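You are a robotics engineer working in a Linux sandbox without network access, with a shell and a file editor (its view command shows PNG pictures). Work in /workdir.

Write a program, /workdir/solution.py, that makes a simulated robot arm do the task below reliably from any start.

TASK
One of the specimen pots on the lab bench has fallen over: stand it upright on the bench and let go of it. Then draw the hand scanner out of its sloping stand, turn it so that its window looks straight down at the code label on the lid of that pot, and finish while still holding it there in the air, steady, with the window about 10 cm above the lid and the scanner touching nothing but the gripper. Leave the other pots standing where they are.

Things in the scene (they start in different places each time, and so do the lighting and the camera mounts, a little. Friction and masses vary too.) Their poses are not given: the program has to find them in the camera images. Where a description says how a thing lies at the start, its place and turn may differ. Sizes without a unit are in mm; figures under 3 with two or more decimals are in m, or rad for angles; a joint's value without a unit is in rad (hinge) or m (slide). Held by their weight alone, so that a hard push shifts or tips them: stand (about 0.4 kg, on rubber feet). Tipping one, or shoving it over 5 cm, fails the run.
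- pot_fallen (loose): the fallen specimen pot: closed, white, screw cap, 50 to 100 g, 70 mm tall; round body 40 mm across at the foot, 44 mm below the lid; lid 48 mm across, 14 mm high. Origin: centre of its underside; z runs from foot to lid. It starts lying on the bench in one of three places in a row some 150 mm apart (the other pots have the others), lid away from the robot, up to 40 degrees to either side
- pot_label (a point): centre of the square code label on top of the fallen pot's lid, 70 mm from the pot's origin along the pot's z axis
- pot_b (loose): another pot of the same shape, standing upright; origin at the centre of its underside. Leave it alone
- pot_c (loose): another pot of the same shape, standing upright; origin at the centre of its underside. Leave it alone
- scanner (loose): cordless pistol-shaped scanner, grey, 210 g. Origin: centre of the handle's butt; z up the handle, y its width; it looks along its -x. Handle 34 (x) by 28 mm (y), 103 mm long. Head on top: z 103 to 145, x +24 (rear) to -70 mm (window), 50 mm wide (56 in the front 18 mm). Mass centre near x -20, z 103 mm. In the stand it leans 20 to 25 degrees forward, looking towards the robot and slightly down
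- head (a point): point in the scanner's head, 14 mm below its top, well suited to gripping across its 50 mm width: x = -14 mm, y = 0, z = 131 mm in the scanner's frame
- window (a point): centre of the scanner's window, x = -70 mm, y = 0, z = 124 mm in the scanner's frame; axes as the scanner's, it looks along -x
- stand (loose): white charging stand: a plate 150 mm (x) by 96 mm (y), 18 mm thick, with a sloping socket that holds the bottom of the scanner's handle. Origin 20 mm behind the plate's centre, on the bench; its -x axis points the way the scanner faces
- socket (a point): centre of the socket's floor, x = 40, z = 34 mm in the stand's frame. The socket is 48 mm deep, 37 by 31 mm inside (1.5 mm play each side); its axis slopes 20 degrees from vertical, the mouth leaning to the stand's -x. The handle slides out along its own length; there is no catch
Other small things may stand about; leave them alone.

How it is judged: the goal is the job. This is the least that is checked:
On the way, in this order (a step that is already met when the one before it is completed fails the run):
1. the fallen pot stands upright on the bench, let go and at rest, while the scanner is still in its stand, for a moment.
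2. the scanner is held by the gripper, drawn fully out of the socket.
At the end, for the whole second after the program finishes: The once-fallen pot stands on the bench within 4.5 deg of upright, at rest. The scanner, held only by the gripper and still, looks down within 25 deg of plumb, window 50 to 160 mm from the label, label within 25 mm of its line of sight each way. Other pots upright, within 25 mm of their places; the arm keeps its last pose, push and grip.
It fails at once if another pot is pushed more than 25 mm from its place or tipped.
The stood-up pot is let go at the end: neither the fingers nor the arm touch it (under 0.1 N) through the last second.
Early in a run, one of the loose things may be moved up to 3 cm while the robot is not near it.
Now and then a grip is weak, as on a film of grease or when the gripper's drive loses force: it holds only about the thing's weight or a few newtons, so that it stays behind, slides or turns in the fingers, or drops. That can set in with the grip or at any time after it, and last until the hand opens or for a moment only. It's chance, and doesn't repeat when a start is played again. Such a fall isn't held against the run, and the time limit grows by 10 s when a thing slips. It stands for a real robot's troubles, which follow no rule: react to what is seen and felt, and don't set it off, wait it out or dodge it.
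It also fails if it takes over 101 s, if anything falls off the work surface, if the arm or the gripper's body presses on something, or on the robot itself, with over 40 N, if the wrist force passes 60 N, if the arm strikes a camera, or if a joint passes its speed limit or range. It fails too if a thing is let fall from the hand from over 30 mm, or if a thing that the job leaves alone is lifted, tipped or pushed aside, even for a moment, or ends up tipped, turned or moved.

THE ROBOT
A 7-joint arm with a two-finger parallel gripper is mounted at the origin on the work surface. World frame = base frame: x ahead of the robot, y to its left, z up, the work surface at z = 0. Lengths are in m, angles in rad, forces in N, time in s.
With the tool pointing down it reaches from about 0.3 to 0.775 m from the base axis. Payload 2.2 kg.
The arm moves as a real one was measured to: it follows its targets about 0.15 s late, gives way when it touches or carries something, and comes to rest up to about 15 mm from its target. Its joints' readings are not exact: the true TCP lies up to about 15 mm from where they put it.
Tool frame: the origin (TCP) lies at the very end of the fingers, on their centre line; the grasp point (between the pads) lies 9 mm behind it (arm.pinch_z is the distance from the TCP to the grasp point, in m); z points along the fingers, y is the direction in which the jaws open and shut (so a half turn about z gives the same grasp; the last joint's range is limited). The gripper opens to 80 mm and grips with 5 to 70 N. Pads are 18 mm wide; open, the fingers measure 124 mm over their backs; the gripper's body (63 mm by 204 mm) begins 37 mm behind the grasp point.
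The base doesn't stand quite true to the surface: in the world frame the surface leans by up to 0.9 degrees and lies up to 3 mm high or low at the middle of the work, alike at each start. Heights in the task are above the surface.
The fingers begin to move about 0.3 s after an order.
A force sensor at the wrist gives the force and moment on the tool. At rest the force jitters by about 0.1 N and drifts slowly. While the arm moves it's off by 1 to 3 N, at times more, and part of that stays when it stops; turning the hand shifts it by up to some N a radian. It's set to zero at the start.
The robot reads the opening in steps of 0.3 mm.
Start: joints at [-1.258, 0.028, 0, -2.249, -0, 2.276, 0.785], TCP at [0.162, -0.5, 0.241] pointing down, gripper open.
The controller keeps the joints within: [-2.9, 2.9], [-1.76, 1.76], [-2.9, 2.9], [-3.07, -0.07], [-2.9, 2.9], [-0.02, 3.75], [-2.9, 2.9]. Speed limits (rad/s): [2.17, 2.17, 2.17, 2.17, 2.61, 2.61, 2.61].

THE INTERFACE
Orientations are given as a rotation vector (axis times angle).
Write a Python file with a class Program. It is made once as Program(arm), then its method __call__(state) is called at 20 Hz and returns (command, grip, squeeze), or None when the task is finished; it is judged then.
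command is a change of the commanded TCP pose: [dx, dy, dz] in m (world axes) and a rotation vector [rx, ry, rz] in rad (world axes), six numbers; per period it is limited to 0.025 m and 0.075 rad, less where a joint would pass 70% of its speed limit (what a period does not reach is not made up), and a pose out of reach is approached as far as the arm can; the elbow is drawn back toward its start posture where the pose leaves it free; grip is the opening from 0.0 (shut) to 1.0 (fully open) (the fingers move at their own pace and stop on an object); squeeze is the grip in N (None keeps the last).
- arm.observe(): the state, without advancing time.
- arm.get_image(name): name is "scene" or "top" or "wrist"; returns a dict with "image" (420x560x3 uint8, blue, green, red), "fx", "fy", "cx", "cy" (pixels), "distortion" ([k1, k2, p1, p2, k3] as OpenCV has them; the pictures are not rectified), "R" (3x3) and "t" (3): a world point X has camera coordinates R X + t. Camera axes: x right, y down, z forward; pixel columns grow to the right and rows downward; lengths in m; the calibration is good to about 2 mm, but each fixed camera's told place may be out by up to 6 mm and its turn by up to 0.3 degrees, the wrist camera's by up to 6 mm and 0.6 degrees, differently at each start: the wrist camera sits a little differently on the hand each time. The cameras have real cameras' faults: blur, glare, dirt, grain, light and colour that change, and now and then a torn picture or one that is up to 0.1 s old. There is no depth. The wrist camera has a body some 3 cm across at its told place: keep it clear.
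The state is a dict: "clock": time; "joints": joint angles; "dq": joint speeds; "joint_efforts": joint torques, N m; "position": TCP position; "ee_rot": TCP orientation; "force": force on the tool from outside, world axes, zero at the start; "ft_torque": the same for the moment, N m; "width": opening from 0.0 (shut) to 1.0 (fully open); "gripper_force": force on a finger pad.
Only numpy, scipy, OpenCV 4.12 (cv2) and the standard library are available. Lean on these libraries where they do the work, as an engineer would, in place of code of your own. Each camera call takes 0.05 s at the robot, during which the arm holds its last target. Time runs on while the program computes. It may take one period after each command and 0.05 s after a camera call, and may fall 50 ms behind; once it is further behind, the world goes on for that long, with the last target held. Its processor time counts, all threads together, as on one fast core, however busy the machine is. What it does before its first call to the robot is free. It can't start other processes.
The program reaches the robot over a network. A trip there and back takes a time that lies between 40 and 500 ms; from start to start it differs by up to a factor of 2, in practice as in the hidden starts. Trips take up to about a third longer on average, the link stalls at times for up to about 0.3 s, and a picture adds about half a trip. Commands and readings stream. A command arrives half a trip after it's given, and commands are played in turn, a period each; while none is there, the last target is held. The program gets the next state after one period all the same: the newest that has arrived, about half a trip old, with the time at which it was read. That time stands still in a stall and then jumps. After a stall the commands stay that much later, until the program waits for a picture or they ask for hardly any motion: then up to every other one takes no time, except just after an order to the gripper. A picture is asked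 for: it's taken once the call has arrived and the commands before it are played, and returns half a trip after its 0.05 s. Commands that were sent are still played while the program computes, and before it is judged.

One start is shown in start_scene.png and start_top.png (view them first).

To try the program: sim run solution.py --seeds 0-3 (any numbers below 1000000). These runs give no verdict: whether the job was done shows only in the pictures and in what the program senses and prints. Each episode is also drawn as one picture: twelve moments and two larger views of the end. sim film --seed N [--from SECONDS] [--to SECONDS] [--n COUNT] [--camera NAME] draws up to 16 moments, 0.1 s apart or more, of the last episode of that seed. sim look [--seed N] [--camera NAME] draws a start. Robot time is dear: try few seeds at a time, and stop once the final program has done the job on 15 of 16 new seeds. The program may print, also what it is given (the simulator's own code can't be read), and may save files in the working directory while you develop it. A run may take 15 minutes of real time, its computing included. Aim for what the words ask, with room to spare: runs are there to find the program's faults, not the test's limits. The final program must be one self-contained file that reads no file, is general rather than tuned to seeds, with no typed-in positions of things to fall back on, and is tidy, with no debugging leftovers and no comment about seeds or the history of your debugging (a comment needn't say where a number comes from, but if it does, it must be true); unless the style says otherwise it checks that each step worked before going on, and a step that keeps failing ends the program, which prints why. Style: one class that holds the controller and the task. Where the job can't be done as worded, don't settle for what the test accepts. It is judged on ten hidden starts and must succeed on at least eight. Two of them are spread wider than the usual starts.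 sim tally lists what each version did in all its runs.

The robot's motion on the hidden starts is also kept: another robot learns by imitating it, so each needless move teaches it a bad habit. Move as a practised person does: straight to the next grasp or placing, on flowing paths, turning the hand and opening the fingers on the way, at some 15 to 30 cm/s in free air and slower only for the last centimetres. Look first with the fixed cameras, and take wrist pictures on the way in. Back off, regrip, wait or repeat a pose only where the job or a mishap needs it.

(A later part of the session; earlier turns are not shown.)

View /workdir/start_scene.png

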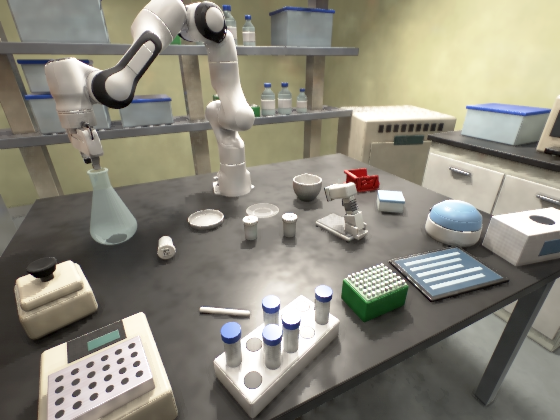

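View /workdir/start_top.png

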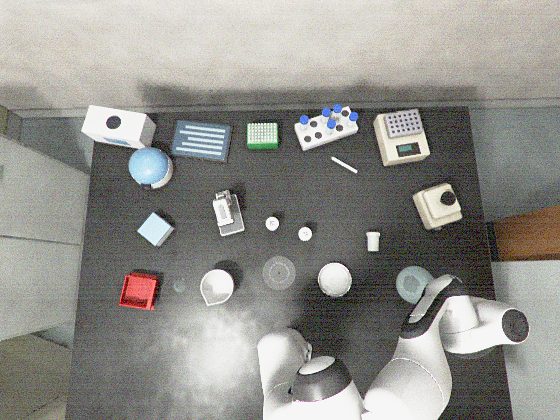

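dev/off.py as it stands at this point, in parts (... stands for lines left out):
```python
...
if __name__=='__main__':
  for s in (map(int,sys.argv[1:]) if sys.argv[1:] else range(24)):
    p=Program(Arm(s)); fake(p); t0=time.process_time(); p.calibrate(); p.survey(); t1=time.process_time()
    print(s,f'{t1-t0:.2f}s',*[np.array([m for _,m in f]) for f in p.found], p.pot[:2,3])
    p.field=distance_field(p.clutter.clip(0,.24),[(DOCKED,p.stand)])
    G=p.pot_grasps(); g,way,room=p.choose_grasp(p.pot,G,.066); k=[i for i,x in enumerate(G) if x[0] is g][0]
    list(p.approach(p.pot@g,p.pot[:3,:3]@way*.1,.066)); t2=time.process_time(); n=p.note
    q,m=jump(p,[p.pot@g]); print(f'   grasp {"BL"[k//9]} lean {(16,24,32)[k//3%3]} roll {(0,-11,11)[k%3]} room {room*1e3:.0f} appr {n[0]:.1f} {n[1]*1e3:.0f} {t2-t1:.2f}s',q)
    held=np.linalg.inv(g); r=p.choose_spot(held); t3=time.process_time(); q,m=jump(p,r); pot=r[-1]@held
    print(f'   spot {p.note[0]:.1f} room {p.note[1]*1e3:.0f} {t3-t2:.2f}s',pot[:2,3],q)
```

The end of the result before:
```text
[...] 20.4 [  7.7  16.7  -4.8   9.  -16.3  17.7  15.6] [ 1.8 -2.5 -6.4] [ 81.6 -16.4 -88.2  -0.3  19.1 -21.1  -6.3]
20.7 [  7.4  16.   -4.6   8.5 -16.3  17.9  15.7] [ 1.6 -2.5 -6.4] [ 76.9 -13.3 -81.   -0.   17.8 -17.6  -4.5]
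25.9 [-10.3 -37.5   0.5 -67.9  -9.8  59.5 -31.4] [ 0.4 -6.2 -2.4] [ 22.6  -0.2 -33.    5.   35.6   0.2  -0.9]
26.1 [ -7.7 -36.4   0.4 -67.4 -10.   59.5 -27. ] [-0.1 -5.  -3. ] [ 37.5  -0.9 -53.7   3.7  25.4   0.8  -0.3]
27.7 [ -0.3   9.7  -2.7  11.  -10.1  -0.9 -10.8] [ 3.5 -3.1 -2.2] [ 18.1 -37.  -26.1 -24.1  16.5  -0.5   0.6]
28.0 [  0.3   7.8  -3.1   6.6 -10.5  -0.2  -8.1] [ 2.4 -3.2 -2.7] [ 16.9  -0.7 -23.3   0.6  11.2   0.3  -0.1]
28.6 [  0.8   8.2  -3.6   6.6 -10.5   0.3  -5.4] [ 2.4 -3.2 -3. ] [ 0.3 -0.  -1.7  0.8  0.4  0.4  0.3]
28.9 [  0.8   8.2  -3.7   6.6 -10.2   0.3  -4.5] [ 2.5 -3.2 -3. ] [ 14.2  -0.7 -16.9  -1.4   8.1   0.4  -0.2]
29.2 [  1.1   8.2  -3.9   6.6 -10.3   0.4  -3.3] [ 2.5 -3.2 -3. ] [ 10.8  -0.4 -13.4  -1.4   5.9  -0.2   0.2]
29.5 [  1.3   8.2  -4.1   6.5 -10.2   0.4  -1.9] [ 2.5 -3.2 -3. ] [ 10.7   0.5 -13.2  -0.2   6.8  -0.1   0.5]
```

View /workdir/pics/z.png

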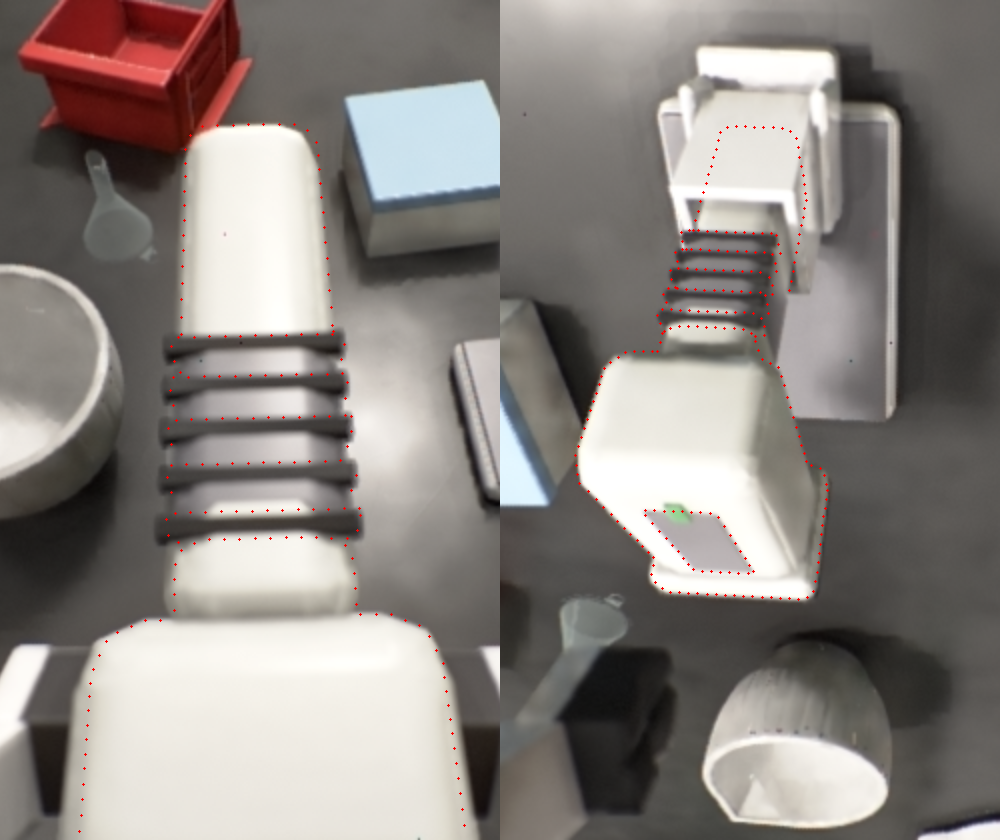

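```bash
cd /workdir; python3 - <<'E'
s=open('solution.py').read()
s=s[:s.index('class Program:')]
s=s.replace("(103, 145), 7)),        # head","(103, 145), 6)),        # head")
s=s.replace("JOINT_SPEED = 0.55","JOINT_SPEED = 0.6").replace("/ 1.1\n","/ 1.25\n")
s=s.replace('''WINDOW = np.array([-0.070, 0, 0.124])
''','''WINDOW = np.array([-0.070, 0, 0.124])
SCANNER_LYING = [pose((0.02, side * 0.09, 0.018)) @ turn(EX, side * 86) for side in (-1, 1)]     # on either side
SCANNER_LYING.append(pose((0.08, 0, 0.015)) @ turn(EY, -62))                                     # on rim and butt
''')
s=s.replace('''    rays = np.linalg.inv(view["T"] @ T)[:3, 3] - points
''','''    rays = np.linalg.inv(view["T"] @ T)[:3, 3] - points
''')
s=s.replace("return dict(K=K, T=pose(picture[\"t\"], picture[\"R\"]), image=image, shift","return dict(K=K, T=pose(picture[\"t\"], picture[\"R\"]), image=image, grey=grey, shift")
s=s.replace('''            match.append(response[:, 8:17].max(1).mean())
''','''            in_frame = ((pixels > 0) & (pixels < view["grey"].shape[::-1])).all(1).sum()
            match.append(response[:, 8:17].max(1).sum() / max(in_frame, len(points) / 2, 1))
''')
s=s.replace('''

# ---------------------------------------------------------------- free space
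''','''

def displacement(before, after, centre, size):
    """How far the thing at centre has moved between two views from one camera; None if it is hidden now."""
    step, reach = 0.002, 20
    half = round(size / step)
    old, new = (level_cut(view, view["grey"], centre[:2] - n * step, step, (2 * n + 1,) * 2, centre[2])
                for view, n in ((before, half), (after, half + reach)))
    _, likeness, _, (j, i) = cv2.minMaxLoc(cv2.matchTemplate(new, old, cv2.TM_CCOEFF_NORMED))
    return np.array([i - reach, j - reach, 0]) * step if likeness > 0.7 else None


# ---------------------------------------------------------------- free space
''')
s=s.replace('''def shortfall(value, wanted):
    return np.clip(1 - value / wanted, 0, None) ** 2
''','''def shortfall(value, wanted):
    return np.clip(1 - value / wanted, 0, None) ** 2


# ---------------------------------------------------------------- grasps

def make_grasp(pinch, width, opening, dislike=0.0, way=None):
    """pinch: pose of the point between the pads in the thing's frame; width: of the thing there;
    way: the direction the hand comes from, by default its own axis."""
    return dict(pinch=pinch, width=width, opening=opening, dislike=dislike, way=-pinch[:3, 2] if way is None else way)


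def pot_grasps():
    """Grasps of a lying pot, whose x axis points down. Those across it lean towards the lid, so that the hand is
    still above the bench once the pot is upright. Those from end to end are for moving it out of a tight place."""
    grasps = []
    for (height, width, dislike), lean, roll, flip, opening in itertools.product(
            ((0.039, 0.043, 0), (0.063, 0.048, 0.8)), (16, 24, 32), (0, -11, 11), (0, 180), (0.074, 0.063)):
        pinch = pose((0, 0, height)) @ turn(EZ, roll) @ turn(EY, lean - 90) @ turn(EX, 180) @ turn(EZ, flip)
        nearest = -apply(np.linalg.inv(pinch), POT_HULL)[:, 2].min()
        pinch = pinch @ pose((0, 0, -max(0, nearest + 0.003 - PALM)))
        dislike += (32 - lean) / 20 + abs(roll) / 15 + flip / 120 + 30 * (0.074 - opening)
        grasps.append(make_grasp(pinch, width, opening, dislike, -turn(EZ, roll)[:3, 0]))
    return grasps + [make_grasp(pose((-0.006, 0, 0.035)) @ turn(EY, 90) @ turn(EZ, side), POT_HEIGHT, OPENING, 6.0)
                     for side in (-90, 90)]


def head_grasps(leans):
    """Grasps across the scanner's head, from above (lean 0) to behind (lean 90)."""
    return [make_grasp(pose((0, 0, 0.125)) @ turn(EY, lean) @ turn(EX, 180), 0.050, OPENING, abs(lean - 40) / 20)
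            for lean in leans]


def handle_grasps(side):
    """Grasps across the handle of a scanner that lies with its y axis up (side 1) or down (side -1)."""
    return [make_grasp(pose((0, side * 0.003, 0.068)) @ turn(EX, side * 90) @ turn(EZ, flip), 0.034, opening)
            for flip in (-90, 90) for opening in (0.060,)]


POT_GRASPS = pot_grasps()
''')
s+='''class Program:
    """The controller and the task. Steps are generators that yield once per period; a step that goes wrong
    raises RuntimeError with the reason. Places are kept in the fixed cameras' frame."""

    SPEED, CREEP = 0.27, 0.06
    SCAN_HEIGHT = 0.10
    MISHAPS = 5

    def __init__(self, arm):
        self.arm = arm
        self.state = arm.observe()
        self.target = self.reading()        # the pose commanded so far
        self.parking = shifted(self.target, 0.06 * EZ)
        self.opening, self.squeeze = OPENING, 20.0
        self.sag = np.zeros(3)              # the commanded place minus where the arm comes to rest
        self.offset = np.zeros(3)           # the arm's reading of a place minus the fixed cameras'
        self.trips = []                     # how long the camera calls took
        self.told_mount = self.mount = self.camera = None
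        self.pot = self.scanner = self.stand = self.others = None
        self.pot_up, self.docked = False, True
        self.scene = self.clutter = self.field = None
        self.standing = []                  # the upright pots to keep clear of
        self.held = self.gripped = None     # the held thing's pose in the hand, and the width it was gripped at
        self.grasped_at = None
        self.steps = self.task()

    def __call__(self, state):
        self.state, before = state, self.target
        try:
            next(self.steps)
        except StopIteration:
            return None
        change = np.r_[(self.target - before)[:3, 3], rotvec(self.target[:3, :3] @ before[:3, :3].T)]
        return change, self.opening / OPENING, self.squeeze

    # ------------------------------------------------------------ the task

    def task(self):
        start = self.begin
        for _ in range(self.MISHAPS + 1):
            try:
                yield from start()
                lead = []
                while not self.pot_up:
                    yield from self.pick_pot(lead)
                    lead = yield from self.set_pot_down()
                yield from self.pick_scanner(lead)
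                yield from self.aim_scanner()
                return
            except RuntimeError as trouble:
                print(f"{self.state['clock']:.1f} s: {trouble}")
                start = self.recover if self.others else self.begin
        print("Giving up: too many steps went wrong.")

    def begin(self):
        self.calibrate()
        self.survey()
        yield

    def recover(self):
        """A thing that stayed behind is simply gripped anew; after anything else the arm clears the view."""
        if self.held is not None:
            yield from self.put_aside()
        close_by = self.grasped_at is not None and np.linalg.norm((self.actual() - self.grasped_at)[:3, 3]) < 0.06
        self.opening, self.grasped_at = OPENING, None
        if not close_by:
            yield from self.until(lambda: self.width() > 0.07, 3.0, "the hand does not open")
            self.map_space(0.24, self.scanner_shape())
            yield from self.travel([self.parking], [])
            self.survey()

    def put_aside(self):
        """Set what is still in the hand down on the bench as it hangs, and let go."""
        hull = SCANNER_HULL if self.pot_up else POT_HULL
        thing = self.here() @ self.held
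        rest = shifted(thing, -thing[:3, 3] - EZ * (apply(thing, hull)[:, 2].min() - thing[2, 3]))
        if apply(thing, hull)[:, 2].min() > 0.05:
            yield from self.move(self.choose_spot(hull, rest, 0.0))
        yield from self.lower(hull)
        self.grasped_at = None

    def pick_pot(self, lead):
        self.standing = list(self.others)
        self.map_space(0.24, self.scanner_shape())
        grasp = self.choose_grasp(self.pot, POT_GRASPS)
        yield from self.approach(self.pot, grasp, 0.10, lead)
        scene, wrist = yield from self.look()
        self.sight_pot(scene, wrist)
        grasp = self.choose_grasp(self.pot, POT_GRASPS, from_here=True)
        yield from self.grip(self.pot, grasp, 25.0)

    def set_pot_down(self):
        """Carry the pot to a free spot, turning it upright on the way, and let go once it touches the bench.
        A pot that is held from end to end is laid down where it is easy to grasp. Returns the way out."""
        upright = abs(self.held[1, 2]) < 0.7
        rest = np.eye(4) if upright else POT_LYING
        yield from self.move(self.choose_spot(POT_HULL, rest, 0.07, None if upright else POT_GRASPS[0]))
        for corrections in range(4 * upright):
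            yield from self.sight_held(POT, (-100, 40))
            if (self.actual() @ self.held)[2, 2] > np.cos(np.radians(9)):
                break
            if corrections == 3:
                raise RuntimeError("the pot keeps turning in the fingers")
            yield from self.move(self.choose_spot(POT_HULL, rest, 0.0))
        released = yield from self.lower(POT_HULL)
        self.pot, self.pot_up = pose((*released[:2, 3], 0)) if upright else released, upright
        hand = self.here()
        return [shifted(hand, 0.04 * EZ - 0.03 * hand[:3, 2]), shifted(hand, 0.07 * EZ - 0.05 * hand[:3, 2])][:1 + upright]

    def pick_scanner(self, lead):
        self.standing = [*self.others, self.pot]
        if self.docked:
            grasps = head_grasps((16, 24, 32, 40))
        elif abs(self.scanner[2, 1]) > 0.7:
            grasps = handle_grasps(np.sign(self.scanner[2, 1]))
        else:
            grasps = head_grasps((50, 65, 80))
        self.map_space(0.12, [(STAND, self.stand)])
        grasp = self.choose_grasp(self.scanner, grasps)
        self.map_space(0.12, self.scanner_shape())
        yield from self.approach(self.scanner, grasp, 0.11, lead)
        scene, wrist = yield from self.look()
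        self.confirm_pot(scene, wrist)
        self.sight_scanner(wrist)
        yield from self.grip(self.scanner, grasp, 60.0)

    def aim_scanner(self):
        """Draw the scanner along the socket, or lift it off the bench, and turn it to look down at the label."""
        self.map_space(0.12, [(STAND, self.stand)])
        way = (self.stand @ SOCKET @ turn(EY, -2))[:3, 2] if self.docked else 1.5 * EZ
        draw = [shifted(self.here(), way * distance) for distance in (0.05, 0.085)]
        yield from self.move(draw + self.choose_aim(draw), (0.09, 0.18))
        for _ in range(4):
            yield from self.sight_held(RIBBED, (-75, 75))
            scanner = self.actual() @ self.held
            window = apply(scanner, WINDOW) - apply(self.pot, EZ * POT_HEIGHT)
            astray = np.linalg.norm(np.cross(window, scanner[:3, 0]))
            if scanner[2, 0] > np.cos(np.radians(7)) and astray < 0.011 and abs(window[2] - self.SCAN_HEIGHT) < 0.015:
                return
            yield from self.move(self.choose_aim([self.here()]))
        raise RuntimeError("the scanner keeps turning in the fingers")

    # ------------------------------------------------------------ seeing

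    def picture(self, name):
        asked = self.arm.observe()["clock"]
        picture = self.arm.get_image(name)
        self.state = self.arm.observe()
        self.trips.append(self.state["clock"] - asked)
        return make_view(picture, name)

    def trip(self):
        return np.median(self.trips)

    def calibrate(self):
        """Find where the wrist camera really sits on the hand, from where it sees the finger tips."""
        view = self.picture("wrist")
        self.told_mount = view["T"] = view["T"] @ self.reading()
        tips, tries = finger_tips(self.width()), span(0.009, 0.0015)
        rough = slide(tips, [np.eye(4)], view, lattice(tries, tries, tries))
        error, match = fit(tips, rough, [view], [0.003] * 3 + [1e-4] * 3, (5, 3, 3), 160)
        if match[0] < 0.35:
            raise RuntimeError("the wrist camera does not see the finger tips")
        self.mount = self.told_mount @ error
        self.camera = np.linalg.inv(self.mount)[:3, 3]

    def wrist_view(self):
        """A wrist picture, placed in the fixed cameras' frame. The arm is at rest, so its sag is noted too."""
        view = self.picture("wrist")
        tool = np.linalg.inv(view["T"]) @ self.told_mount
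        self.sag = (self.target - tool)[:3, 3]
        view["T"] = self.mount @ np.linalg.inv(shifted(tool, -self.offset))
        return view

    def look(self):
        """A scene picture while the arm comes to rest, then a wrist picture."""
        yield from self.pause(max(0, 0.4 - self.trip()))
        return self.picture("scene"), self.wrist_view()

    def survey(self):
        """Find the stand, the scanner and the pots with the fixed cameras, and map what else stands about."""
        views = [self.picture("top"), self.picture("scene")]
        first, taken = self.others is None, []

        def best(parts, rests, number, least):
            """The best match that is not at a place already accounted for."""
            fits = [fit_on_bench(parts, T, views) for T in search(parts, rests, views, number)]
            middle = parts[0]["vertices"].mean(0)
            fits = [(T, match) for T, match in fits if match > least and
                    all(np.linalg.norm(apply(T, middle)[:2] - place[:2]) > 0.04 for place in taken)]
            return sorted(fits, key=lambda f: -f[1])

        def turned(rests, reach, step):
            return [turn(EZ, yaw) @ rest for rest in rests for yaw in span(reach, step)]

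        docks = best(DOCKED, turned([np.eye(4)], 64, 8), 2, 0.42)
        if first and not docks:
            raise RuntimeError("the scanner's stand is not to be seen")
        loose = [] if first or not self.pot_up else best(SCANNER, turned(SCANNER_LYING, 180, 12), 4, 0.5)
        seated = docks and (first or fit_on_bench(SCANNER, docks[0][0] @ SEAT, views)[1])
        self.docked = not loose or seated > loose[0][1]
        if self.docked and not docks:
            raise RuntimeError("the scanner is not to be seen")
        if self.docked:
            self.stand, self.scanner = docks[0][0], docks[0][0] @ SEAT
        else:
            self.stand, self.scanner = fit_on_bench(STAND, self.stand, views)[0], loose[0][0]
        taken += [self.stand[:3, 3], apply(self.scanner, (-0.02, 0, 0.125))]

        upright = best(POT, [np.eye(4)], 5, 0.5)
        if len(upright) < 2:
            raise RuntimeError("the standing pots are not to be seen")
        if first:
            others = [T for T, _ in upright[:2]]
        else:
            others = [min((T for T, _ in upright), key=lambda T: np.linalg.norm((T - old)[:2, 3])) for old in self.others]
        taken += [T[:3, 3] for T in others]
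        pots = best(POT, turned([POT_LYING], 60 if first else 180, 15), 4, 0.5)
        if not first:
            pots += [f for f in upright if all(f[0] is not T for T in others)]
        if not pots:
            raise RuntimeError("the fallen pot is not to be seen")
        self.found = docks, upright, pots, loose
        self.pot = max(pots, key=lambda f: f[1])[0]
        self.pot_up, self.others, self.scene = self.pot[2, 2] > 0.7, others, views[1]
        self.clutter = clutter_heights(views[0], self.scanner_shape() + [(POT, T) for T in (self.pot, *others)])

    def scanner_shape(self):
        return [(STAND, self.stand), (SCANNER, self.scanner)]

    def follow_up(self, scene):
        """Note which things have been moved since the last scene picture. Returns whether the pot was in view."""
        def shift(T, point, size):
            return displacement(self.scene, scene, apply(T, point), size)

        moves = [shift(T, EZ * 0.035, 0.036) for T in (*self.others, self.pot)] + [shift(self.stand, (0.02, 0, 0.05), 0.07)]
        seen = moves[2] is not None
        *others, pot, stand = (m if m is not None and np.linalg.norm(m) > 0.005 else np.zeros(3) for m in moves)
        self.others = self.standing = [shifted(T, m) for T, m in zip(self.others, others)]
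        self.pot, self.scene = shifted(self.pot, pot), scene
        if stand.any():
            self.stand, self.scanner = shifted(self.stand, stand), shifted(self.scanner, stand * self.docked)
            self.map_space(0.24, self.scanner_shape())
        self.note = moves
        return seen

    def sight_pot(self, scene, wrist):
        """Fix the lying pot's pose for the grasp, and by it the offset between the arm and the fixed cameras."""
        expected, middle, across = self.pot, EZ * 0.035, span(0.052, 0.004)
        followed = self.follow_up(scene)
        turns = [pose(apply(expected, middle)) @ turn(EZ, yaw) @ shifted(expected, -apply(expected, middle))
                 for yaw in (-20, 0, 20)]
        rough = slide(POT, turns, wrist, lattice(across, across, span(0.014, 0.007)))
        seen, match = fit(POT, rough, [wrist], (0.01, 0.01, 0.01, 0.01, 0.01, 0.2), (10, 7, 4, 3, 2))
        if match[0] < 0.45:
            raise RuntimeError("the wrist camera does not see the pot")
        error = apply(seen, middle) - apply(self.pot, middle)
        if np.linalg.norm(error[:2]) > (0.03 if followed else 0.018):      # more than the arm can be out
            error *= EZ
        self.offset = self.offset + error
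        self.pot = shifted(seen, -error)

    def confirm_pot(self, scene, wrist):
        """Check that the pot stands where it was let go."""
        def stands(view):
            across = span(0.024, 0.003)
            return fit_on_bench(POT, slide(POT, [self.pot], view, lattice(across, across, [0])), [view])[1] > 0.6

        if not (stands(scene) or stands(wrist) or stands(self.picture("top"))):
            raise RuntimeError("the pot is not seen standing")

    def sight_scanner(self, wrist):
        across = span(0.054, 0.003)
        shifts = lattice(across, across, span(0.015, 0.005))
        if self.docked:
            rough = slide(DOCKED_CLOSE, [self.stand], wrist, shifts, 160)
            stand = fit(DOCKED_CLOSE, rough, [wrist], (0.01, 0.01, 0.01, 0.01, 0.01, 0.1), (8, 5, 3), 220)[0]
            seen, match = fit(RIBBED, stand @ SEAT, [wrist], [0.003] * 3 + [0.02] * 3, (5, 3, 2), 220)
        else:
            stand, rough = self.stand, slide(SCANNER, [self.scanner], wrist, shifts)
            seen, match = fit(SCANNER, rough, [wrist], (0.01, 0.01, 0.01, 0.05, 0.05, 0.1), (10, 7, 4, 3, 2), 200)
        if match[0] < 0.42:
            raise RuntimeError("the wrist camera does not see the scanner")
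        self.stand, self.scanner = stand, seen

    def sight_held(self, parts, turns):
        """Measure the pose of the thing in the hand: it may have turned about the pads, or slid."""
        yield from self.pause(0.35)
        view = dict(self.wrist_view(), T=self.mount)
        self.check_grip()
        pinch = pose(-EZ * self.arm.pinch_z)

        def attempt(angles, reach):
            poses = [pinch @ turn(EY, a) @ np.linalg.inv(pinch) @ self.held for a in angles]
            rough = slide(parts, poses, view, lattice(span(reach, 0.002), [0], span(reach, 0.002)), 200)
            return fit(parts, rough, [view], (0.004, 0.001, 0.004, 0.01, 0.03, 0.01), (6, 4, 3), 240)

        seen, match = attempt(span(6, 3) if parts is RIBBED else [0], 0.008)
        if match[0] < 0.55:
            far, far_match = attempt(np.arange(*turns, 5), 0.016)
            if far_match[0] > match[0] + 0.08:
                seen, match = far, far_match
        if match[0] > 0.35:
            self.held = seen

    # ------------------------------------------------------------ planning

    def map_space(self, tallest, things):
        self.field = distance_field(self.clutter.clip(0, tallest), things)

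    def room(self, tools, opening, load=None, angles=None):
        """Least distance of the hand, what it carries and the arm to the things and the bench, for each pose."""
        fingers = np.array([(x, side * (opening / 2 + y), z) for x in (-0.009, 0.009) for side in (-1, 1)
                            for y, z in ((0, 0), (0.015, 0), (0.022, -0.03))])
        low = fingers if load is None else np.vstack([fingers, load])        # these may come down to the bench
        points = apply(tools, np.vstack([low, HAND_BODY, self.camera]))
        radii = np.r_[np.zeros(len(low) + len(HAND_BODY)), 0.022]
        if angles is not None:
            frames = link_frames(angles.reshape(-1, 7)).reshape(*angles.shape, 4, 4)
            balls = [apply(frames[..., link, :, :], np.array([centre])) for link, centre, _ in ARM_BALLS]
            points = np.concatenate([points, *balls], -2)
            radii = np.r_[radii, [radius for *_, radius in ARM_BALLS]]
        x, y, z = np.moveaxis(points.astype(np.float32), -1, 0)
        cells = (z / LAYER, (x - MAP_CORNER[0]) / CELL, (y - MAP_CORNER[1]) / CELL)
        gap = self.field.ravel()[np.ravel_multi_index([np.rint(c).astype(int) for c in cells], self.field.shape, "clip")]
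        for pot in np.float32(self.standing):
            beside = (np.sqrt((x - pot[0, 3]) ** 2 + (y - pot[1, 3]) ** 2) - POT_RADIUS).clip(0)
            gap = np.minimum(gap, np.sqrt(beside ** 2 + (z - POT_HEIGHT).clip(0) ** 2))
        gap[..., len(low):] = np.minimum(gap, z + 0.012)[..., len(low):]
        return (gap - radii).min(-1)

    def judge(self, routes, opening, wanted, load=None, lead=(), steps=5):
        """Cost and least room of each route of waypoints. The arm gets to their starts by way of lead."""
        routes = np.array(routes)
        joints = track(self.state["joints"], subdivide(np.array([[self.here(), *lead, r[0]] for r in routes]), 4))[0]
        paths = subdivide(routes, steps)
        paths = np.concatenate([paths] + [paths[:, -1:]] * 3, 1)       # the elbow drifts on at the end
        angles, miss = track(joints[:, -1], paths)
        room = self.room(paths, opening, load, angles)
        margin = np.minimum(angles - JOINT_LOW, JOINT_HIGH - angles).min((1, 2))
        crowding = shortfall(room, wanted)
        cost = (leg_times(paths, angles, self.SPEED).sum(1) + 10 * crowding.max(1) + 5 * crowding.mean(1)
                + 6 * shortfall(margin, 0.35) + 3 * angles[:, -1, 2] ** 2 + 2000 * (miss - 0.003).clip(0))
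        return cost, room.min(1)

    def grasp_pose(self, thing, grasp, back=0.0):
        return thing @ shifted(grasp["pinch"], back * grasp["way"]) @ pose(EZ * self.arm.pinch_z)

    def choose_grasp(self, thing, grasps, from_here=False):
        rated = []
        for opening in {grasp["opening"] for grasp in grasps}:
            group = [grasp for grasp in grasps if grasp["opening"] == opening]
            routes = [[self.here()] * from_here + [self.grasp_pose(thing, grasp, back) for back in (0.06, 0)]
                      for grasp in group]
            cost, room = self.judge(routes, opening, 0.022, steps=6)
            rated += zip(cost + [grasp["dislike"] for grasp in group], room, group)
        cost, room, grasp = min(rated, key=lambda r: r[0])
        self.note = cost, room
        if cost > 40:
            raise RuntimeError("no grasp is within reach and clear of the other things")
        return grasp

    def choose_spot(self, hull, rest, rise, next_grasp=None):
        """A route that ends with the held thing just above a free spot, posed as rest at any yaw."""
        here, load = self.here(), apply(self.held, hull)
        radius, bearing = lattice(np.arange(0.45, 0.70, 0.03), span(0.9, 0.05)).T
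        places = np.c_[radius * np.cos(bearing), radius * np.sin(bearing), 0 * radius]
        places = np.vstack([places, (here @ self.held)[:3, 3] * [1, 1, 0]])
        distance = np.linalg.norm(places - places[-1], axis=1)
        places, distance = places[distance < 0.3], distance[distance < 0.3]
        ends, extra = [], []
        for yaw in range(0, 360, 15):
            if angle(turn(EZ, yaw) @ rest @ np.linalg.inv(self.held), here) > np.radians(140):
                continue
            things = np.tile(turn(EZ, yaw) @ rest, (len(places), 1, 1))
            things[:, :3, 3] += places
            tools, later = things @ np.linalg.inv(self.held), np.zeros(len(places))
            if next_grasp:
                facing = (things[:, :3, 2] * places).sum(1) / np.linalg.norm(places, axis=1)
                later += 10 * (1 - facing) + 10 * shortfall(self.room(self.grasp_pose(things, next_grasp), OPENING), 0.04)
            cost = 10 * shortfall(self.room(tools, OPENING, load), 0.05) + 3 * distance + later
            for _ in range(3):
                best = cost.argmin()
                ends.append(tools[best])
                extra.append(later[best])
                cost[np.linalg.norm(places - places[best], axis=1) < 0.08] = np.inf
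        lifted = shifted(here, EZ * rise)
        routes = [[lifted, shifted(between(lifted, shifted(end, EZ * 0.07), 0.5), EZ * 0.4 * rise),
                   shifted(end, EZ * 0.07), end] for end in ends]
        cost, room = self.judge(routes, 0.07, 0.045, load, steps=4)
        best = np.argmin(cost + extra)
        self.note = cost[best], room[best]
        return routes[best][:-1] + [shifted(ends[best], EZ * 0.022)]

    def choose_aim(self, lead):
        """A route from the end of lead to where the held scanner looks straight down at the label."""
        above = pose(self.pot[:3, 3] + EZ * (POT_HEIGHT + self.SCAN_HEIGHT))
        ends = [above @ turn(EZ, yaw) @ turn(EY, -90) @ pose(-WINDOW) @ np.linalg.inv(self.held) for yaw in range(0, 360, 10)]
        routes = [[lead[-1], shifted(between(lead[-1], end, 0.4), EZ * rise), end] for end in ends for rise in (0, 0.04)]
        cost, room = self.judge(routes, 0.05, 0.04, apply(self.held, SCANNER_HULL), lead[:-1], 6)
        self.note = cost.min(), room[cost.argmin()]
        if cost.min() > 40:
            raise RuntimeError("held like this, the scanner cannot be aimed at the label")
        return routes[cost.argmin()][1:]

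    # ------------------------------------------------------------ moving

    def reading(self):
        return pose(self.state["position"], rot(self.state["ee_rot"]))

    def width(self):
        return self.state["width"] * OPENING

    def actual(self):
        """Where the hand is, by the latest reading."""
        return shifted(self.reading(), -self.offset)

    def here(self):
        """Where the hand will come to rest."""
        return shifted(self.target, -self.sag - self.offset)

    def approach(self, thing, grasp, back, lead):
        """Go to a pose short of the grasp, from which the wrist camera sees the thing."""
        look = self.grasp_pose(thing, grasp, back)
        yield from self.travel([shifted(look, side * look[:3, 1]) for side in (0, -0.035, 0.035)], lead, grasp["opening"])

    def travel(self, goals, lead, opening=OPENING):
        """Go by way of lead, or after rising a little, to one of the goals, on an arc as low as is safe."""
        lead = lead or [shifted(self.here(), EZ * 0.05)]
        routes = [[shifted(between(lead[-1], goal, share), EZ * rise * arch)
                   for share, arch in ((0, 0), (0.2, 0.7), (0.5, 1), (0.8, 0.7), (1, 0))]
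                  for goal in goals for rise in (0, 0.04, 0.08, 0.13)]
        cost, room = self.judge(routes, OPENING, 0.05, lead=lead[:-1], steps=3)
        self.note = cost.min(), room[cost.argmin()]
        yield from self.move(lead + routes[cost.argmin()][1:], [0.2], opening=opening)

    def grip(self, thing, grasp, squeeze):
        """Slide the open fingers around the thing, trim off what the arm falls short, and close them."""
        route = [self.grasp_pose(thing, grasp, back) for back in (0.06, 0.018, 0)]
        self.opening = grasp["opening"]
        yield from self.move(route, (0.2, 0.15, self.CREEP), limit=12.0)
        for trims in itertools.count():
            yield from self.settle()
            short = (route[-1] - self.actual())[:3, 3]
            if trims == 3:
                raise RuntimeError("the hand does not get to the grasp")
            if np.linalg.norm(short) > 0.002:
                self.sag = self.sag + 0.8 * short
                yield from self.move(route[-1:], [self.CREEP], limit=12.0, ease=0.03)
            if np.linalg.norm(short) < 0.008:
                break
        self.opening, self.squeeze, self.grasped_at = 0.0, squeeze, route[-1]
        yield from self.until(lambda: self.width() < grasp["width"] + 0.005, 3.0, "the fingers stop short of the thing")
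        yield from self.pause(0.1)
        if self.width() < grasp["width"] - 0.007:
            raise RuntimeError("the grip missed")
        held = np.linalg.inv(self.actual()) @ thing
        self.held, self.gripped = shifted(held, -EY * (held @ grasp["pinch"])[1, 3]), grasp["width"]

    def check_grip(self):
        if self.held is not None and self.width() < self.gripped - 0.009:
            self.held = None
            raise RuntimeError("the thing slipped out of the fingers")

    def lower(self, hull):
        """Go down until the bench takes the load, ease off and let go. Returns the thing's pose."""
        start, forces = self.target, []
        depth = apply(self.actual() @ self.held, hull)[:, 2].min() + 0.035
        for down in np.arange(0, depth, 0.025 * PERIOD):
            self.target = shifted(start, -EZ * down)
            yield
            self.check_grip()
            forces.append(self.state["force"][2])
            if len(forces) > 5 and forces[-1] - np.median(forces[:-3]) > 2.0:
                break
        thing, self.held, self.grasped_at = self.actual() @ self.held, None, None
        self.opening = min(OPENING, self.gripped + 0.03)
        pressed = (self.actual() - self.here())[2, 3]
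        yield from self.move([shifted(self.here(), EZ * max(0, pressed - 0.004))], ease=0.03)
        yield from self.until(lambda: self.width() > self.gripped + 0.007, 3.0, "the hand does not open")
        return thing

    def move(self, waypoints, speeds=(), limit=25.0, ease=0.11, opening=None):
        """Flow through the waypoints with rounded corners, watching the force and the grip.
        The first legs go at the given speeds, the rest at full speed; the fingers take the opening half way."""
        steps = 6
        path = subdivide(np.array([[self.target] + [shifted(T, self.offset + self.sag) for T in waypoints]]), steps)
        speed = np.repeat([*speeds, *[self.SPEED] * (len(waypoints) - len(speeds))], steps)
        times = np.r_[0, np.cumsum(leg_times(path, track(self.state["joints"], path)[0], speed)[0] + 1e-4)]
        ticks = np.arange(-2 * ease, times[-1] + 2 * ease + PERIOD, PERIOD).clip(0, times[-1])
        quats = Slerp(times, Rotation.from_matrix(path[0, :, :3, :3]))(ticks).as_quat()
        quats[1:] *= np.cumprod(np.sign((quats[1:] * quats[:-1]).sum(1)))[:, None]
        places = np.stack([np.interp(ticks, times, path[0, :, axis, 3]) for axis in range(3)], 1)
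        smooth = gaussian_filter1d(np.c_[places, quats], ease / PERIOD, axis=0, mode="nearest", truncate=2.0)
        force = self.state["force"]
        for tick, row in zip(ticks, smooth):
            self.target = pose(row[:3], Rotation.from_quat(row[3:]).as_matrix())
            if opening and tick > times[-1] / 2:
                self.opening = opening
            yield
            self.check_grip()
            if np.linalg.norm(self.state["force"] - force) > limit:
                raise RuntimeError("the hand ran into something")

    def pause(self, seconds):
        for _ in range(round(seconds / PERIOD)):
            yield

    def until(self, condition, seconds, complaint):
        deadline = self.state["clock"] + seconds
        while not condition():
            if self.state["clock"] > deadline:
                raise RuntimeError(complaint)
            yield

    def settle(self):
        """Wait until the readings show the arm at rest after the last command."""
        played = self.state["clock"] + self.trip() + 0.05
        yield from self.until(lambda: self.state["clock"] >= played and np.abs(self.state["dq"][1::2]).max() < 0.04,
                              3.0, "the arm does not come to rest")
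'''
s=s.replace("        dislike += (32 - lean) / 20 + abs(roll) / 15 + flip / 120 + 30 * (0.074 - opening)\n        grasps.append(make_grasp(pinch, width, opening, dislike,","        dislike += (32 - lean) / 20 + abs(roll) / 15 + flip / 120 + 30 * (0.074 - opening)\n        grasps.append(make_grasp(pinch, width, opening, dislike,").replace("(16, 24, 32), (0, -11, 11)","(32, 24, 16), (0, -11, 11)")
open('solution.py','w').write(s)

w=open('dev/wrap.py').read()
w=w[:w.index("    def survey")]+'''    def survey(s,*a):
        _P.survey(s,*a); s.say('survey pot',s.pot[:2,3]*1e3,'up',s.pot_up,'docked',s.docked,'stand',s.stand[:2,3]*1e3,'trip %.2f'%s.trip(),[[round(float(m),2) for _,m in f] for f in s.found])
    def sight_pot(s,*a):
        r=_P.sight_pot(s,*a); s.say('pot offset',s.offset*1e3,'m %.2f'%FITS[-1][3][0],'moves',[None if m is None else (m[:2]*1e3).round().tolist() for m in s.note]); return r
    def confirm_pot(s,*a):
        n=len(FITS)
        try: _P.confirm_pot(s,*a)
        finally: s.say('confirm',[round(float(f[3][0]),2) for f in FITS[n:]]); del FITS[n:]
    def sight_scanner(s,*a):
        o=s.scanner; r=_P.sight_scanner(s,*a); s.say('scanner d',(s.scanner-o)[:3,3]*1e3,'seat',_s(np.linalg.inv(s.stand@SEAT)@s.scanner),'m %.2f'%FITS[-1][3][0]); return r
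    def sight_held(s,parts,*a):
        h=s.held; n=len(FITS); yield from _P.sight_held(s,parts,*a); s.lastheld=s.held
        s.say('held pinch',apply(np.linalg.inv(h),[0,0,-.009])*1e3,'->',apply(np.linalg.inv(s.held),[0,0,-.009])*1e3,np.degrees(rotvec(s.held[:3,:3]@h[:3,:3].T)),[round(float(f[3][0]),2) for f in FITS[n:]],'sag',s.sag*1e3)
    def choose_grasp(s,*a,**k):
        r=_P.choose_grasp(s,*a,**k); s.say('grasp w%.0f o%.0f dis %.1f'%(r['width']*1e3,r['opening']*1e3,r['dislike']),'cost %.1f room %.0f'%(s.note[0],s.note[1]*1e3)); return r
    def choose_spot(s,*a,**k):
        r=_P.choose_spot(s,*a,**k); s.say('spot',r[-1][:2,3]*1e3,'cost %.1f room %.0f'%(s.note[0],s.note[1]*1e3)); return r
    def choose_aim(s,*a,**k):
        r=_P.choose_aim(s,*a,**k); s.say('aim cost %.1f room %.0f'%(s.note[0],s.note[1]*1e3)); return r
    def grip(s,*a):
        yield from _P.grip(s,*a); s.say('closed w %.1f'%(s.width()*1e3),'g %.0f'%s.state['gripper_force'],'err',(s.actual()-s.grasped_at)[:3,3]*1e3,'F',s.state['force'])
    def lower(s,h):
        r=yield from _P.lower(s,h); s.say('lowered; touch z %.1f'%(apply(r,h)[:,2].min()*1e3),'tilt %.1f'%np.degrees(np.arccos(r[2,2]))); return r
'''
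w=w.replace("here=s.here()","here=s.actual()")
open('dev/wrap.py','w').write(w)
o=open('dev/off.py').read()
o=o[:o.index("    print(s,f'{t1")]+'''    print(s,f'{t1-t0:.2f}s',*[np.array([m for _,m in f]) for f in p.found], p.pot[:2,3])
    lead=[]
    for _ in range(2):
        t1=time.process_time(); p.standing=list(p.others); p.map_space(.24,p.scanner_shape())
        g=p.choose_grasp(p.pot,POT_GRASPS); n0=p.note
        list(p.approach(p.pot,g,.1,lead)); t2=time.process_time(); n=p.note
        g2=p.choose_grasp(p.pot,POT_GRASPS,True); t3=time.process_time()
        q,m=jump(p,[p.grasp_pose(p.pot,g2)]); print(f'   grasp w{g["width"]} o{g["opening"]} d{g["dislike"]:.1f} same {g is g2} cost {n0[0]:.1f} room {n0[1]*1e3:.0f} appr {n[0]:.1f} {n[1]*1e3:.0f} {t2-t1:.2f}s {t3-t2:.2f}s',q)
        p.held=np.linalg.inv(p.target)@p.pot; up=abs(p.held[1,2])<.7
        r=p.choose_spot(POT_HULL,np.eye(4) if up else POT_LYING,.07,None if up else POT_GRASPS[0]); t4=time.process_time(); q,m=jump(p,r+[shifted(r[-1],-.022*EZ)]); p.pot=p.target@p.held
        print(f'   spot {p.note[0]:.1f} room {p.note[1]*1e3:.0f} {t4-t3:.2f}s',p.pot[:2,3],q)
        hand=p.target; lead=[shifted(hand, 0.04 * EZ - 0.03 * hand[:3, 2]), shifted(hand, 0.07 * EZ - 0.05 * hand[:3, 2])][:1 + up]
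        if up: break
    p.held=None; p.standing=[*p.others,p.pot]; p.map_space(.12,[(STAND,p.stand)]); g=p.choose_grasp(p.scanner,head_grasps((16,24,32,40))); n0=p.note
    p.map_space(.12,p.scanner_shape()); list(p.approach(p.scanner,g,.11,lead)); n=p.note; q,m=jump(p,[p.grasp_pose(p.scanner,g)]); p.held=np.linalg.inv(p.target)@p.scanner
    p.map_space(.12,[(STAND,p.stand)]); draw=[shifted(p.here(),(p.stand@SOCKET)[:3,2]*d) for d in (.05,.085)]; r=p.choose_aim(draw); q2,m=jump(p,draw+r)
    print(f'   scan d{g["dislike"]:.1f} cost {n0[0]:.1f} room {n0[1]*1e3:.0f} appr {n[0]:.1f} {n[1]*1e3:.0f} q4 {q[3]:.2f} aim {p.note[0]:.1f} {p.note[1]*1e3:.0f}',q2,f'T {p.T:.1f}')
'''
open('dev/off.py','w').write(o)
E
OMP_NUM_THREADS=1 python3 dev/off.py
```

```text
0 0.36s [0.63] [0.87 0.86 0.56] [0.8  0.6  0.57 0.53] [] [0.5  0.12]
   grasp w0.043 o0.074 d0.0 same True cost 0.8 room 48 appr 3.3 60 0.11s 0.04s [-0.17  0.68  0.27 -1.94  0.2   2.23  1.39]
   spot 3.8 room 45 0.04s [0.57 0.06] [-0.53  0.71  0.42 -2.06  1.22  2.34 -1.79]
   scan d0.0 cost 0.3 room 64 appr 1.9 53 q4 -2.09 aim 2.4 30 [ 0.1   0.22 -0.23 -2.13  1.1   2.03 -1.43] T 10.4
1 0.27s [0.61] [0.73 0.7 ] [0.8  0.57 0.56 0.52] [] [ 0.39 -0.24]
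   grasp w0.043 o0.074 d0.0 same True cost 0.4 room 34 appr 2.0 60 0.10s 0.04s [-0.52  0.51  0.15 -2.24 -0.7   2.33  0.36]
   spot 2.0 room 45 0.04s [ 0.41 -0.25] [-1.    0.68  0.17 -2.02  0.74  1.91 -1.9 ]
   scan d0.0 cost 0.2 room 64 appr 3.0 62 q4 -1.65 aim 3.1 31 [-0.44  0.47 -0.18 -1.67  0.14  1.26 -2.31] T 10.4
2 0.29s [0.76 0.45] [0.86 0.86 0.63 0.6 ] [0.87 0.63 0.57] [] [ 0.53 -0.2 ]
   grasp w0.043 o0.074 d0.4 same True cost 1.2 room 18 appr 2.1 48 0.10s 0.06s [-0.53  0.82  0.16 -1.64 -0.08  2.1   0.99]
   spot 4.2 room 38 0.04s [ 0.63 -0.06] [-0.84  0.99  0.57 -1.72  0.82  2.16 -1.6 ]
   scan d0.0 cost 0.2 room 64 appr 1.8 58 q4 -1.85 aim 2.1 30 [-0.2   0.26 -0.05 -2.08  1.27  2.33 -1.27] T 9.1
3 0.28s [0.72] [0.88 0.85] [0.88 0.61] [] [ 0.52 -0.43]
   grasp w0.043 o0.074 d0.7 same False cost 13.7 room 0 appr 1.9 46 0.13s 0.05s [-1.12  0.96  0.55 -1.58 -0.58  2.41 -1.48]
   spot 1.1 room 53 0.05s [ 0.51 -0.31] [-0.69  0.7   0.13 -1.93 -0.18  2.68 -0.69]
   grasp w0.043 o0.074 d0.0 same True cost 0.3 room 45 appr 1.3 78 0.09s 0.04s [-0.5   0.99 -0.07 -1.28  0.05  1.78  0.74]
   spot 2.4 room 45 0.04s [ 0.42 -0.29] [-1.07  0.76  0.22 -1.88  0.67  1.87 -1.84]
   scan d0.0 cost 0.2 room 64 appr 2.9 62 q4 -1.60 aim 3.1 30 [-0.52  0.57 -0.13 -1.51  0.1   1.2  -2.33] T 14.7
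4 0.30s [0.76 0.5 ] [0.82 0.7  0.63] [0.75 0.59 0.52 0.51] [] [ 0.51 -0.22]
   grasp w0.048 o0.074 d1.5 same True cost 3.7 room 13 appr 1.9 52 0.11s 0.04s [-0.58  0.94  0.13 -1.4  -0.05  1.81  1.31]
   spot 4.6 room 42 0.04s [ 0.5 -0.1] [-0.91  0.53  0.48 -2.32  1.49  2.39 -1.94]
   scan d0.0 cost 0.4 room 64 appr 2.4 57 q4 -1.46 aim 2.2 30 [-0.36  0.36 -0.08 -1.87  0.6   1.52 -1.77] T 9.9
5 0.27s [0.59] [0.85 0.85 0.6  0.57] [0.83] [] [0.43 0.1 ]
   grasp w0.043 o0.074 d0.0 same True cost 0.8 room 41 appr 3.2 59 0.12s 0.04s [-0.13  0.61  0.28 -2.06 -0.05  2.17  1.09]
   spot 2.6 room 41 0.04s [0.45 0.  ] [-0.49  0.56  0.17 -2.26  1.02  2.07 -1.97]
   scan d0.0 cost 0.3 room 64 appr 2.1 64 q4 -1.30 aim 2.5 30 [-0.2   0.07 -0.1  -2.29  0.78  1.78 -1.66] T 10.6
6 0.28s [0.69 0.43] [0.68 0.67 0.56 0.55] [0.83 0.54 0.54 0.53] [] [0.47 0.05]
   grasp w0.043 o0.074 d0.0 same True cost 0.7 room 48 appr 3.0 57 0.09s 0.04s [-0.19  0.68  0.26 -1.92 -0.11  2.09  1.01]
   spot 2.9 room 45 0.04s [0.48 0.05] [-0.48  0.6   0.29 -2.22  1.06  2.15 -1.91]
   scan d0.0 cost 0.3 room 64 appr 2.1 60 q4 -1.36 aim 2.5 30 [-0.09  0.05 -0.09 -2.34  0.95  1.95 -1.54] T 10.4
7 0.31s [0.79] [0.88 0.86 0.57 0.54] [0.87 0.59] [] [0.58 0.07]
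   grasp w0.048 o0.074 d1.6 same True cost 3.5 room 15 appr 3.1 57 0.09s 0.04s [-0.18  0.81  0.23 -1.68 -0.06  2.3   1.42]
   spot 7.8 room 25 0.04s [0.56 0.11] [-1.01  1.16  0.95 -1.99  0.52  2.33 -1.51]
   scan d0.0 cost 0.2 room 64 appr 2.1 47 q4 -1.70 aim 2.2 30 [ 0.01  0.13  0.02 -2.27  1.26  2.3  -1.35] T 10.3
8 0.27s [0.81] [0.87 0.83 0.54 0.52] [0.86 0.61 0.61 0.58] [] [ 0.46 -0.14]
   grasp w0.07 o0.08 d6.0 same True cost 6.4 room 45 appr 2.2 53 0.09s 0.04s [-0.43  0.47  0.16 -2.39 -0.08  2.9   1.59]
   spot 0.9 room 45 0.06s [ 0.59 -0.03] [-0.07  0.69  0.02 -1.93 -0.02  2.69  2.32]
   grasp w0.043 o0.074 d0.0 same True cost 0.4 room 43 appr 1.4 54 0.09s 0.04s [-0.12  0.99  0.11 -1.28 -0.11  1.78  0.8 ]
   spot 2.7 room 45 0.04s [ 0.53 -0.11] [-0.62  0.95  0.27 -1.5   0.35  1.59 -1.84]
   scan d0.0 cost 0.2 room 63 appr 2.2 64 q4 -1.79 aim 2.8 30 [-0.26  0.45 -0.19 -1.74  0.64  1.47 -1.77] T 13.4
9 0.33s [0.53] [0.82 0.82 0.57] [0.76 0.63 0.6  0.56] [] [0.58 0.07]
   grasp w0.043 o0.074 d0.0 same True cost 0.7 room 41 appr 3.3 56 0.10s 0.04s [-0.03  0.98  0.25 -1.34 -0.28  1.8   0.77]
   spot 2.8 room 45 0.05s [ 0.6  -0.03] [-0.5   1.09  0.33 -1.28  0.39  1.57 -1.69]
   scan d0.4 cost 0.7 room 64 appr 1.9 64 q4 -1.26 aim 2.3 30 [-0.33  0.38  0.02 -1.93  1.05  1.85 -1.49] T 10.2
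10 0.28s [0.64] [0.84 0.76 0.59 0.56] [0.8 0.6 0.6] [] [0.5  0.01]
   grasp w0.043 o0.074 d0.7 same True cost 2.4 room 16 appr 2.9 55 0.09s 0.04s [-0.23  0.75  0.23 -1.77 -0.13  1.98  1.34]
   spot 4.3 room 45 0.04s [0.44 0.09] [-0.42  0.47  0.35 -2.5   1.78  2.33 -2.16]
   scan d0.0 cost 0.6 room 65 appr 2.5 54 q4 -1.32 aim 2.3 32 [ 0.01  0.06 -0.11 -2.3   0.79  1.8  -1.65] T 11.0
11 0.28s [0.69] [0.8  0.71 0.6  0.51] [0.83 0.64 0.57] [] [ 0.56 -0.11]
   grasp w0.043 o0.074 d0.0 same True cost 0.5 room 32 appr 2.4 78 0.09s 0.04s [-0.42  0.88  0.19 -1.51  0.01  1.92  1.12]
   spot 3.5 room 45 0.04s [ 0.65 -0.1 ] [-0.76  0.99  0.48 -1.6   0.74  2.15 -1.5 ]
   scan d0.0 cost 0.2 room 65 appr 1.5 60 q4 -2.24 aim 2.0 30 [-0.24  0.47 -0.14 -1.75  1.03  1.93 -1.34] T 8.9
12 0.28s [0.79 0.59] [0.85 0.82 0.63] [0.88 0.6 ] [] [0.62 0.11]
   grasp w0.043 o0.074 d0.4 same True cost 1.1 room 24 appr 3.4 60 0.09s 0.04s [-0.03  1.01  0.24 -1.28 -0.14  1.93  1.08]
   spot 4.1 room 38 0.04s [0.62 0.11] [-0.5   1.08  0.53 -1.5   0.61  1.91 -1.55]
   scan d0.0 cost 0.2 room 58 appr 1.7 59 q4 -1.57 aim 1.9 31 [-0.02  0.34  0.01 -1.96  1.09  2.12 -1.32] T 9.9
13 0.28s [0.68 0.5 ] [0.86 0.84 0.58 0.51] [0.84 0.62 0.59] [] [0.47 0.05]
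   grasp w0.043 o0.074 d0.0 same True cost 0.7 room 48 appr 3.0 56 0.09s 0.04s [-0.18  0.67  0.26 -1.93 -0.12  2.09  1.  ]
   spot 3.0 room 45 0.04s [0.47 0.1 ] [-0.38  0.71  0.32 -2.01  0.63  1.94 -1.85]
   scan d0.0 cost 0.3 room 64 appr 1.9 64 q4 -1.60 aim 2.4 30 [ 0.1   0.01 -0.17 -2.39  1.02  2.02 -1.51] T 10.1
14 0.27s [0.79 0.62] [0.88 0.87 0.57] [0.86] [] [ 0.43 -0.28]
   grasp w0.043 o0.074 d0.0 same True cost 0.4 room 48 appr 2.0 60 0.09s 0.04s [-0.55  0.61  0.14 -2.04 -0.66  2.26  0.28]
   spot 2.2 room 45 0.04s [ 0.41 -0.2 ] [-0.89  0.74  0.23 -1.91  0.4   1.75 -1.96]
   scan d0.0 cost 0.2 room 63 appr 2.2 64 q4 -1.79 aim 2.8 30 [-0.42  0.28 -0.25 -1.98  0.47  1.45 -1.97] T 9.6
15 0.28s [0.82 0.59] [0.89 0.84 0.6  0.55] [0.86 0.63] [] [ 0.48 -0.25]
   grasp w0.043 o0.074 d0.0 same True cost 0.4 room 40 appr 1.9 60 0.09s 0.04s [-0.62  0.83  0.14 -1.59 -0.08  1.93  0.9 ]
   spot 3.1 room 45 0.04s [ 0.52 -0.13] [-0.9   0.75  0.4  -1.99  0.85  2.13 -1.75]
   scan d0.0 cost 0.2 room 64 appr 1.9 61 q4 -1.82 aim 2.5 30 [-0.32  0.27 -0.21 -2.04  0.88  1.78 -1.57] T 9.3
16 0.28s [0.77] [0.81 0.76 0.55] [0.79 0.59 0.58] [] [ 0.45 -0.09]
   grasp w0.043 o0.074 d1.5 same True cost 5.0 room 11 appr 2.5 74 0.09s 0.04s [-0.35  0.53  0.19 -2.21 -0.53  2.48  1.1 ]
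   spot 4.1 room 31 0.04s [ 0.4  -0.27] [-1.14  0.89  0.24 -1.79  0.65  1.6  -1.9 ]
   scan d0.0 cost 0.2 room 64 appr 3.2 52 q4 -1.36 aim 3.1 30 [-0.45  0.46 -0.1  -1.69 -0.12  1.29 -2.54] T 11.6
17 0.27s [0.65] [0.87 0.86 0.6 ] [0.88 0.62 0.58] [] [ 0.42 -0.2 ]
   grasp w0.048 o0.074 d1.5 same True cost 2.7 room 16 appr 1.9 48 0.09s 0.04s [-0.58  0.71  0.15 -1.84 -0.2   2.02  1.14]
   spot 4.0 room 33 0.04s [ 0.55 -0.14] [-0.85  0.76  0.37 -1.87  0.78  2.03 -1.68]
   scan d0.0 cost 0.2 room 63 appr 2.2 70 q4 -1.26 aim 2.4 32 [-0.42  0.55 -0.06 -1.57  0.58  1.42 -1.73] T 9.9
18 0.27s [0.63] [0.8  0.75 0.55] [0.79 0.54 0.53] [] [ 0.54 -0.09]
   grasp w0.043 o0.074 d0.0 same True cost 0.5 room 48 appr 2.4 59 0.09s 0.04s [-0.42  0.82  0.19 -1.63  0.06  2.    1.17]
   spot 3.0 room 45 0.04s [ 0.49 -0.15] [-0.88  0.69  0.31 -2.06  0.87  2.08 -1.82]
   scan d0.0 cost 0.2 room 64 appr 2.3 61 q4 -1.42 aim 2.6 30 [-0.4   0.34 -0.16 -1.91  0.65  1.55 -1.75] T 10.4
19 0.26s [0.82 0.45] [0.88 0.86 0.56 0.53] [0.67 0.62 0.59] [] [ 0.36 -0.41]
   grasp w0.07 o0.08 d6.0 same True cost 19.6 room 0 appr 1.0 55 0.09s 0.04s [-0.88  0.59  0.04 -2.13 -0.01  2.79  2.08]
   spot 4.9 room 17 0.05s [ 0.39 -0.28] [-0.68  0.48  0.07 -2.37 -0.03  2.91  2.02]
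   grasp w0.043 o0.074 d0.0 same True cost 0.4 room 33 appr 1.4 57 0.09s 0.04s [-0.64  0.66  0.08 -1.93 -0.22  2.1   0.65]
   spot 2.3 room 45 0.04s [ 0.4  -0.27] [-1.07  0.7   0.21 -1.99  0.68  1.9  -1.89]
   scan d0.0 cost 0.3 room 63 appr 3.2 62 q4 -1.62 aim 2.9 31 [-0.39  0.46 -0.16 -1.69 -0.1   1.29 -2.56] T 12.9
20 0.28s [0.75] [0.85 0.77 0.56] [0.84 0.63 0.59] [] [ 0.39 -0.18]
   grasp w0.048 o0.074 d1.5 same True cost 3.1 room 15 appr 1.9 53 0.09s 0.04s [-0.55  0.62  0.19 -2.01 -0.18  2.1   0.44]
   spot 2.1 room 43 0.04s [ 0.48 -0.17] [-0.82  0.54  0.2  -2.22  1.23  2.16 -1.87]
   scan d0.0 cost 0.3 room 63 appr 1.8 51 q4 -1.67 aim 2.0 31 [-0.47  0.23 -0.16 -2.08  0.81  1.74 -1.63] T 8.4
21 0.27s [0.75] [0.85 0.82 0.62 0.51] [0.86 0.53] [] [0.62 0.04]
   grasp w0.043 o0.074 d0.8 same False cost 1.4 room 22 appr 3.1 51 0.09s 0.04s [-0.21  0.92  0.24 -1.47 -0.01  2.07  1.35]
   spot 4.9 room 36 0.04s [0.54 0.05] [-0.82  0.88  0.64 -2.01  0.77  2.2  -1.71]
   scan d0.0 cost 0.2 room 64 appr 2.2 57 q4 -1.83 aim 2.3 31 [ 0.04  0.27 -0.22 -2.04  0.89  1.78 -1.57] T 10.4
22 0.28s [0.78] [0.86 0.86 0.61 0.56] [0.88 0.51] [] [0.6  0.04]
   grasp w0.043 o0.074 d0.4 same True cost 1.1 room 21 appr 3.2 51 0.09s 0.04s [-0.11  0.91  0.24 -1.48 -0.26  2.    0.79]
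   spot 3.8 room 38 0.05s [0.57 0.18] [-0.36  1.05  0.48 -1.52  0.56  1.81 -1.61]
   scan d0.0 cost 0.2 room 63 appr 1.8 59 q4 -1.79 aim 2.1 30 [ 0.11  0.22  0.01 -2.14  1.19  2.23 -1.33] T 10.0
23 0.27s [0.83 0.48] [0.9  0.82 0.65 0.57] [0.89 0.59 0.56] [] [ 0.51 -0.08]
   grasp w0.043 o0.074 d0.0 same True cost 0.6 room 48 appr 2.5 104 0.09s 0.04s [-0.35  0.76  0.21 -1.74 -0.15  1.99  0.9 ]
   spot 2.4 room 45 0.04s [ 0.43 -0.27] [-1.02  0.74  0.21 -1.91  0.71  1.89 -1.84]
   scan d0.0 cost 0.2 room 64 appr 2.3 63 q4 -1.66 aim 2.7 30 [-0.57  0.47 -0.18 -1.68  0.44  1.34 -1.98] T 10.2
```

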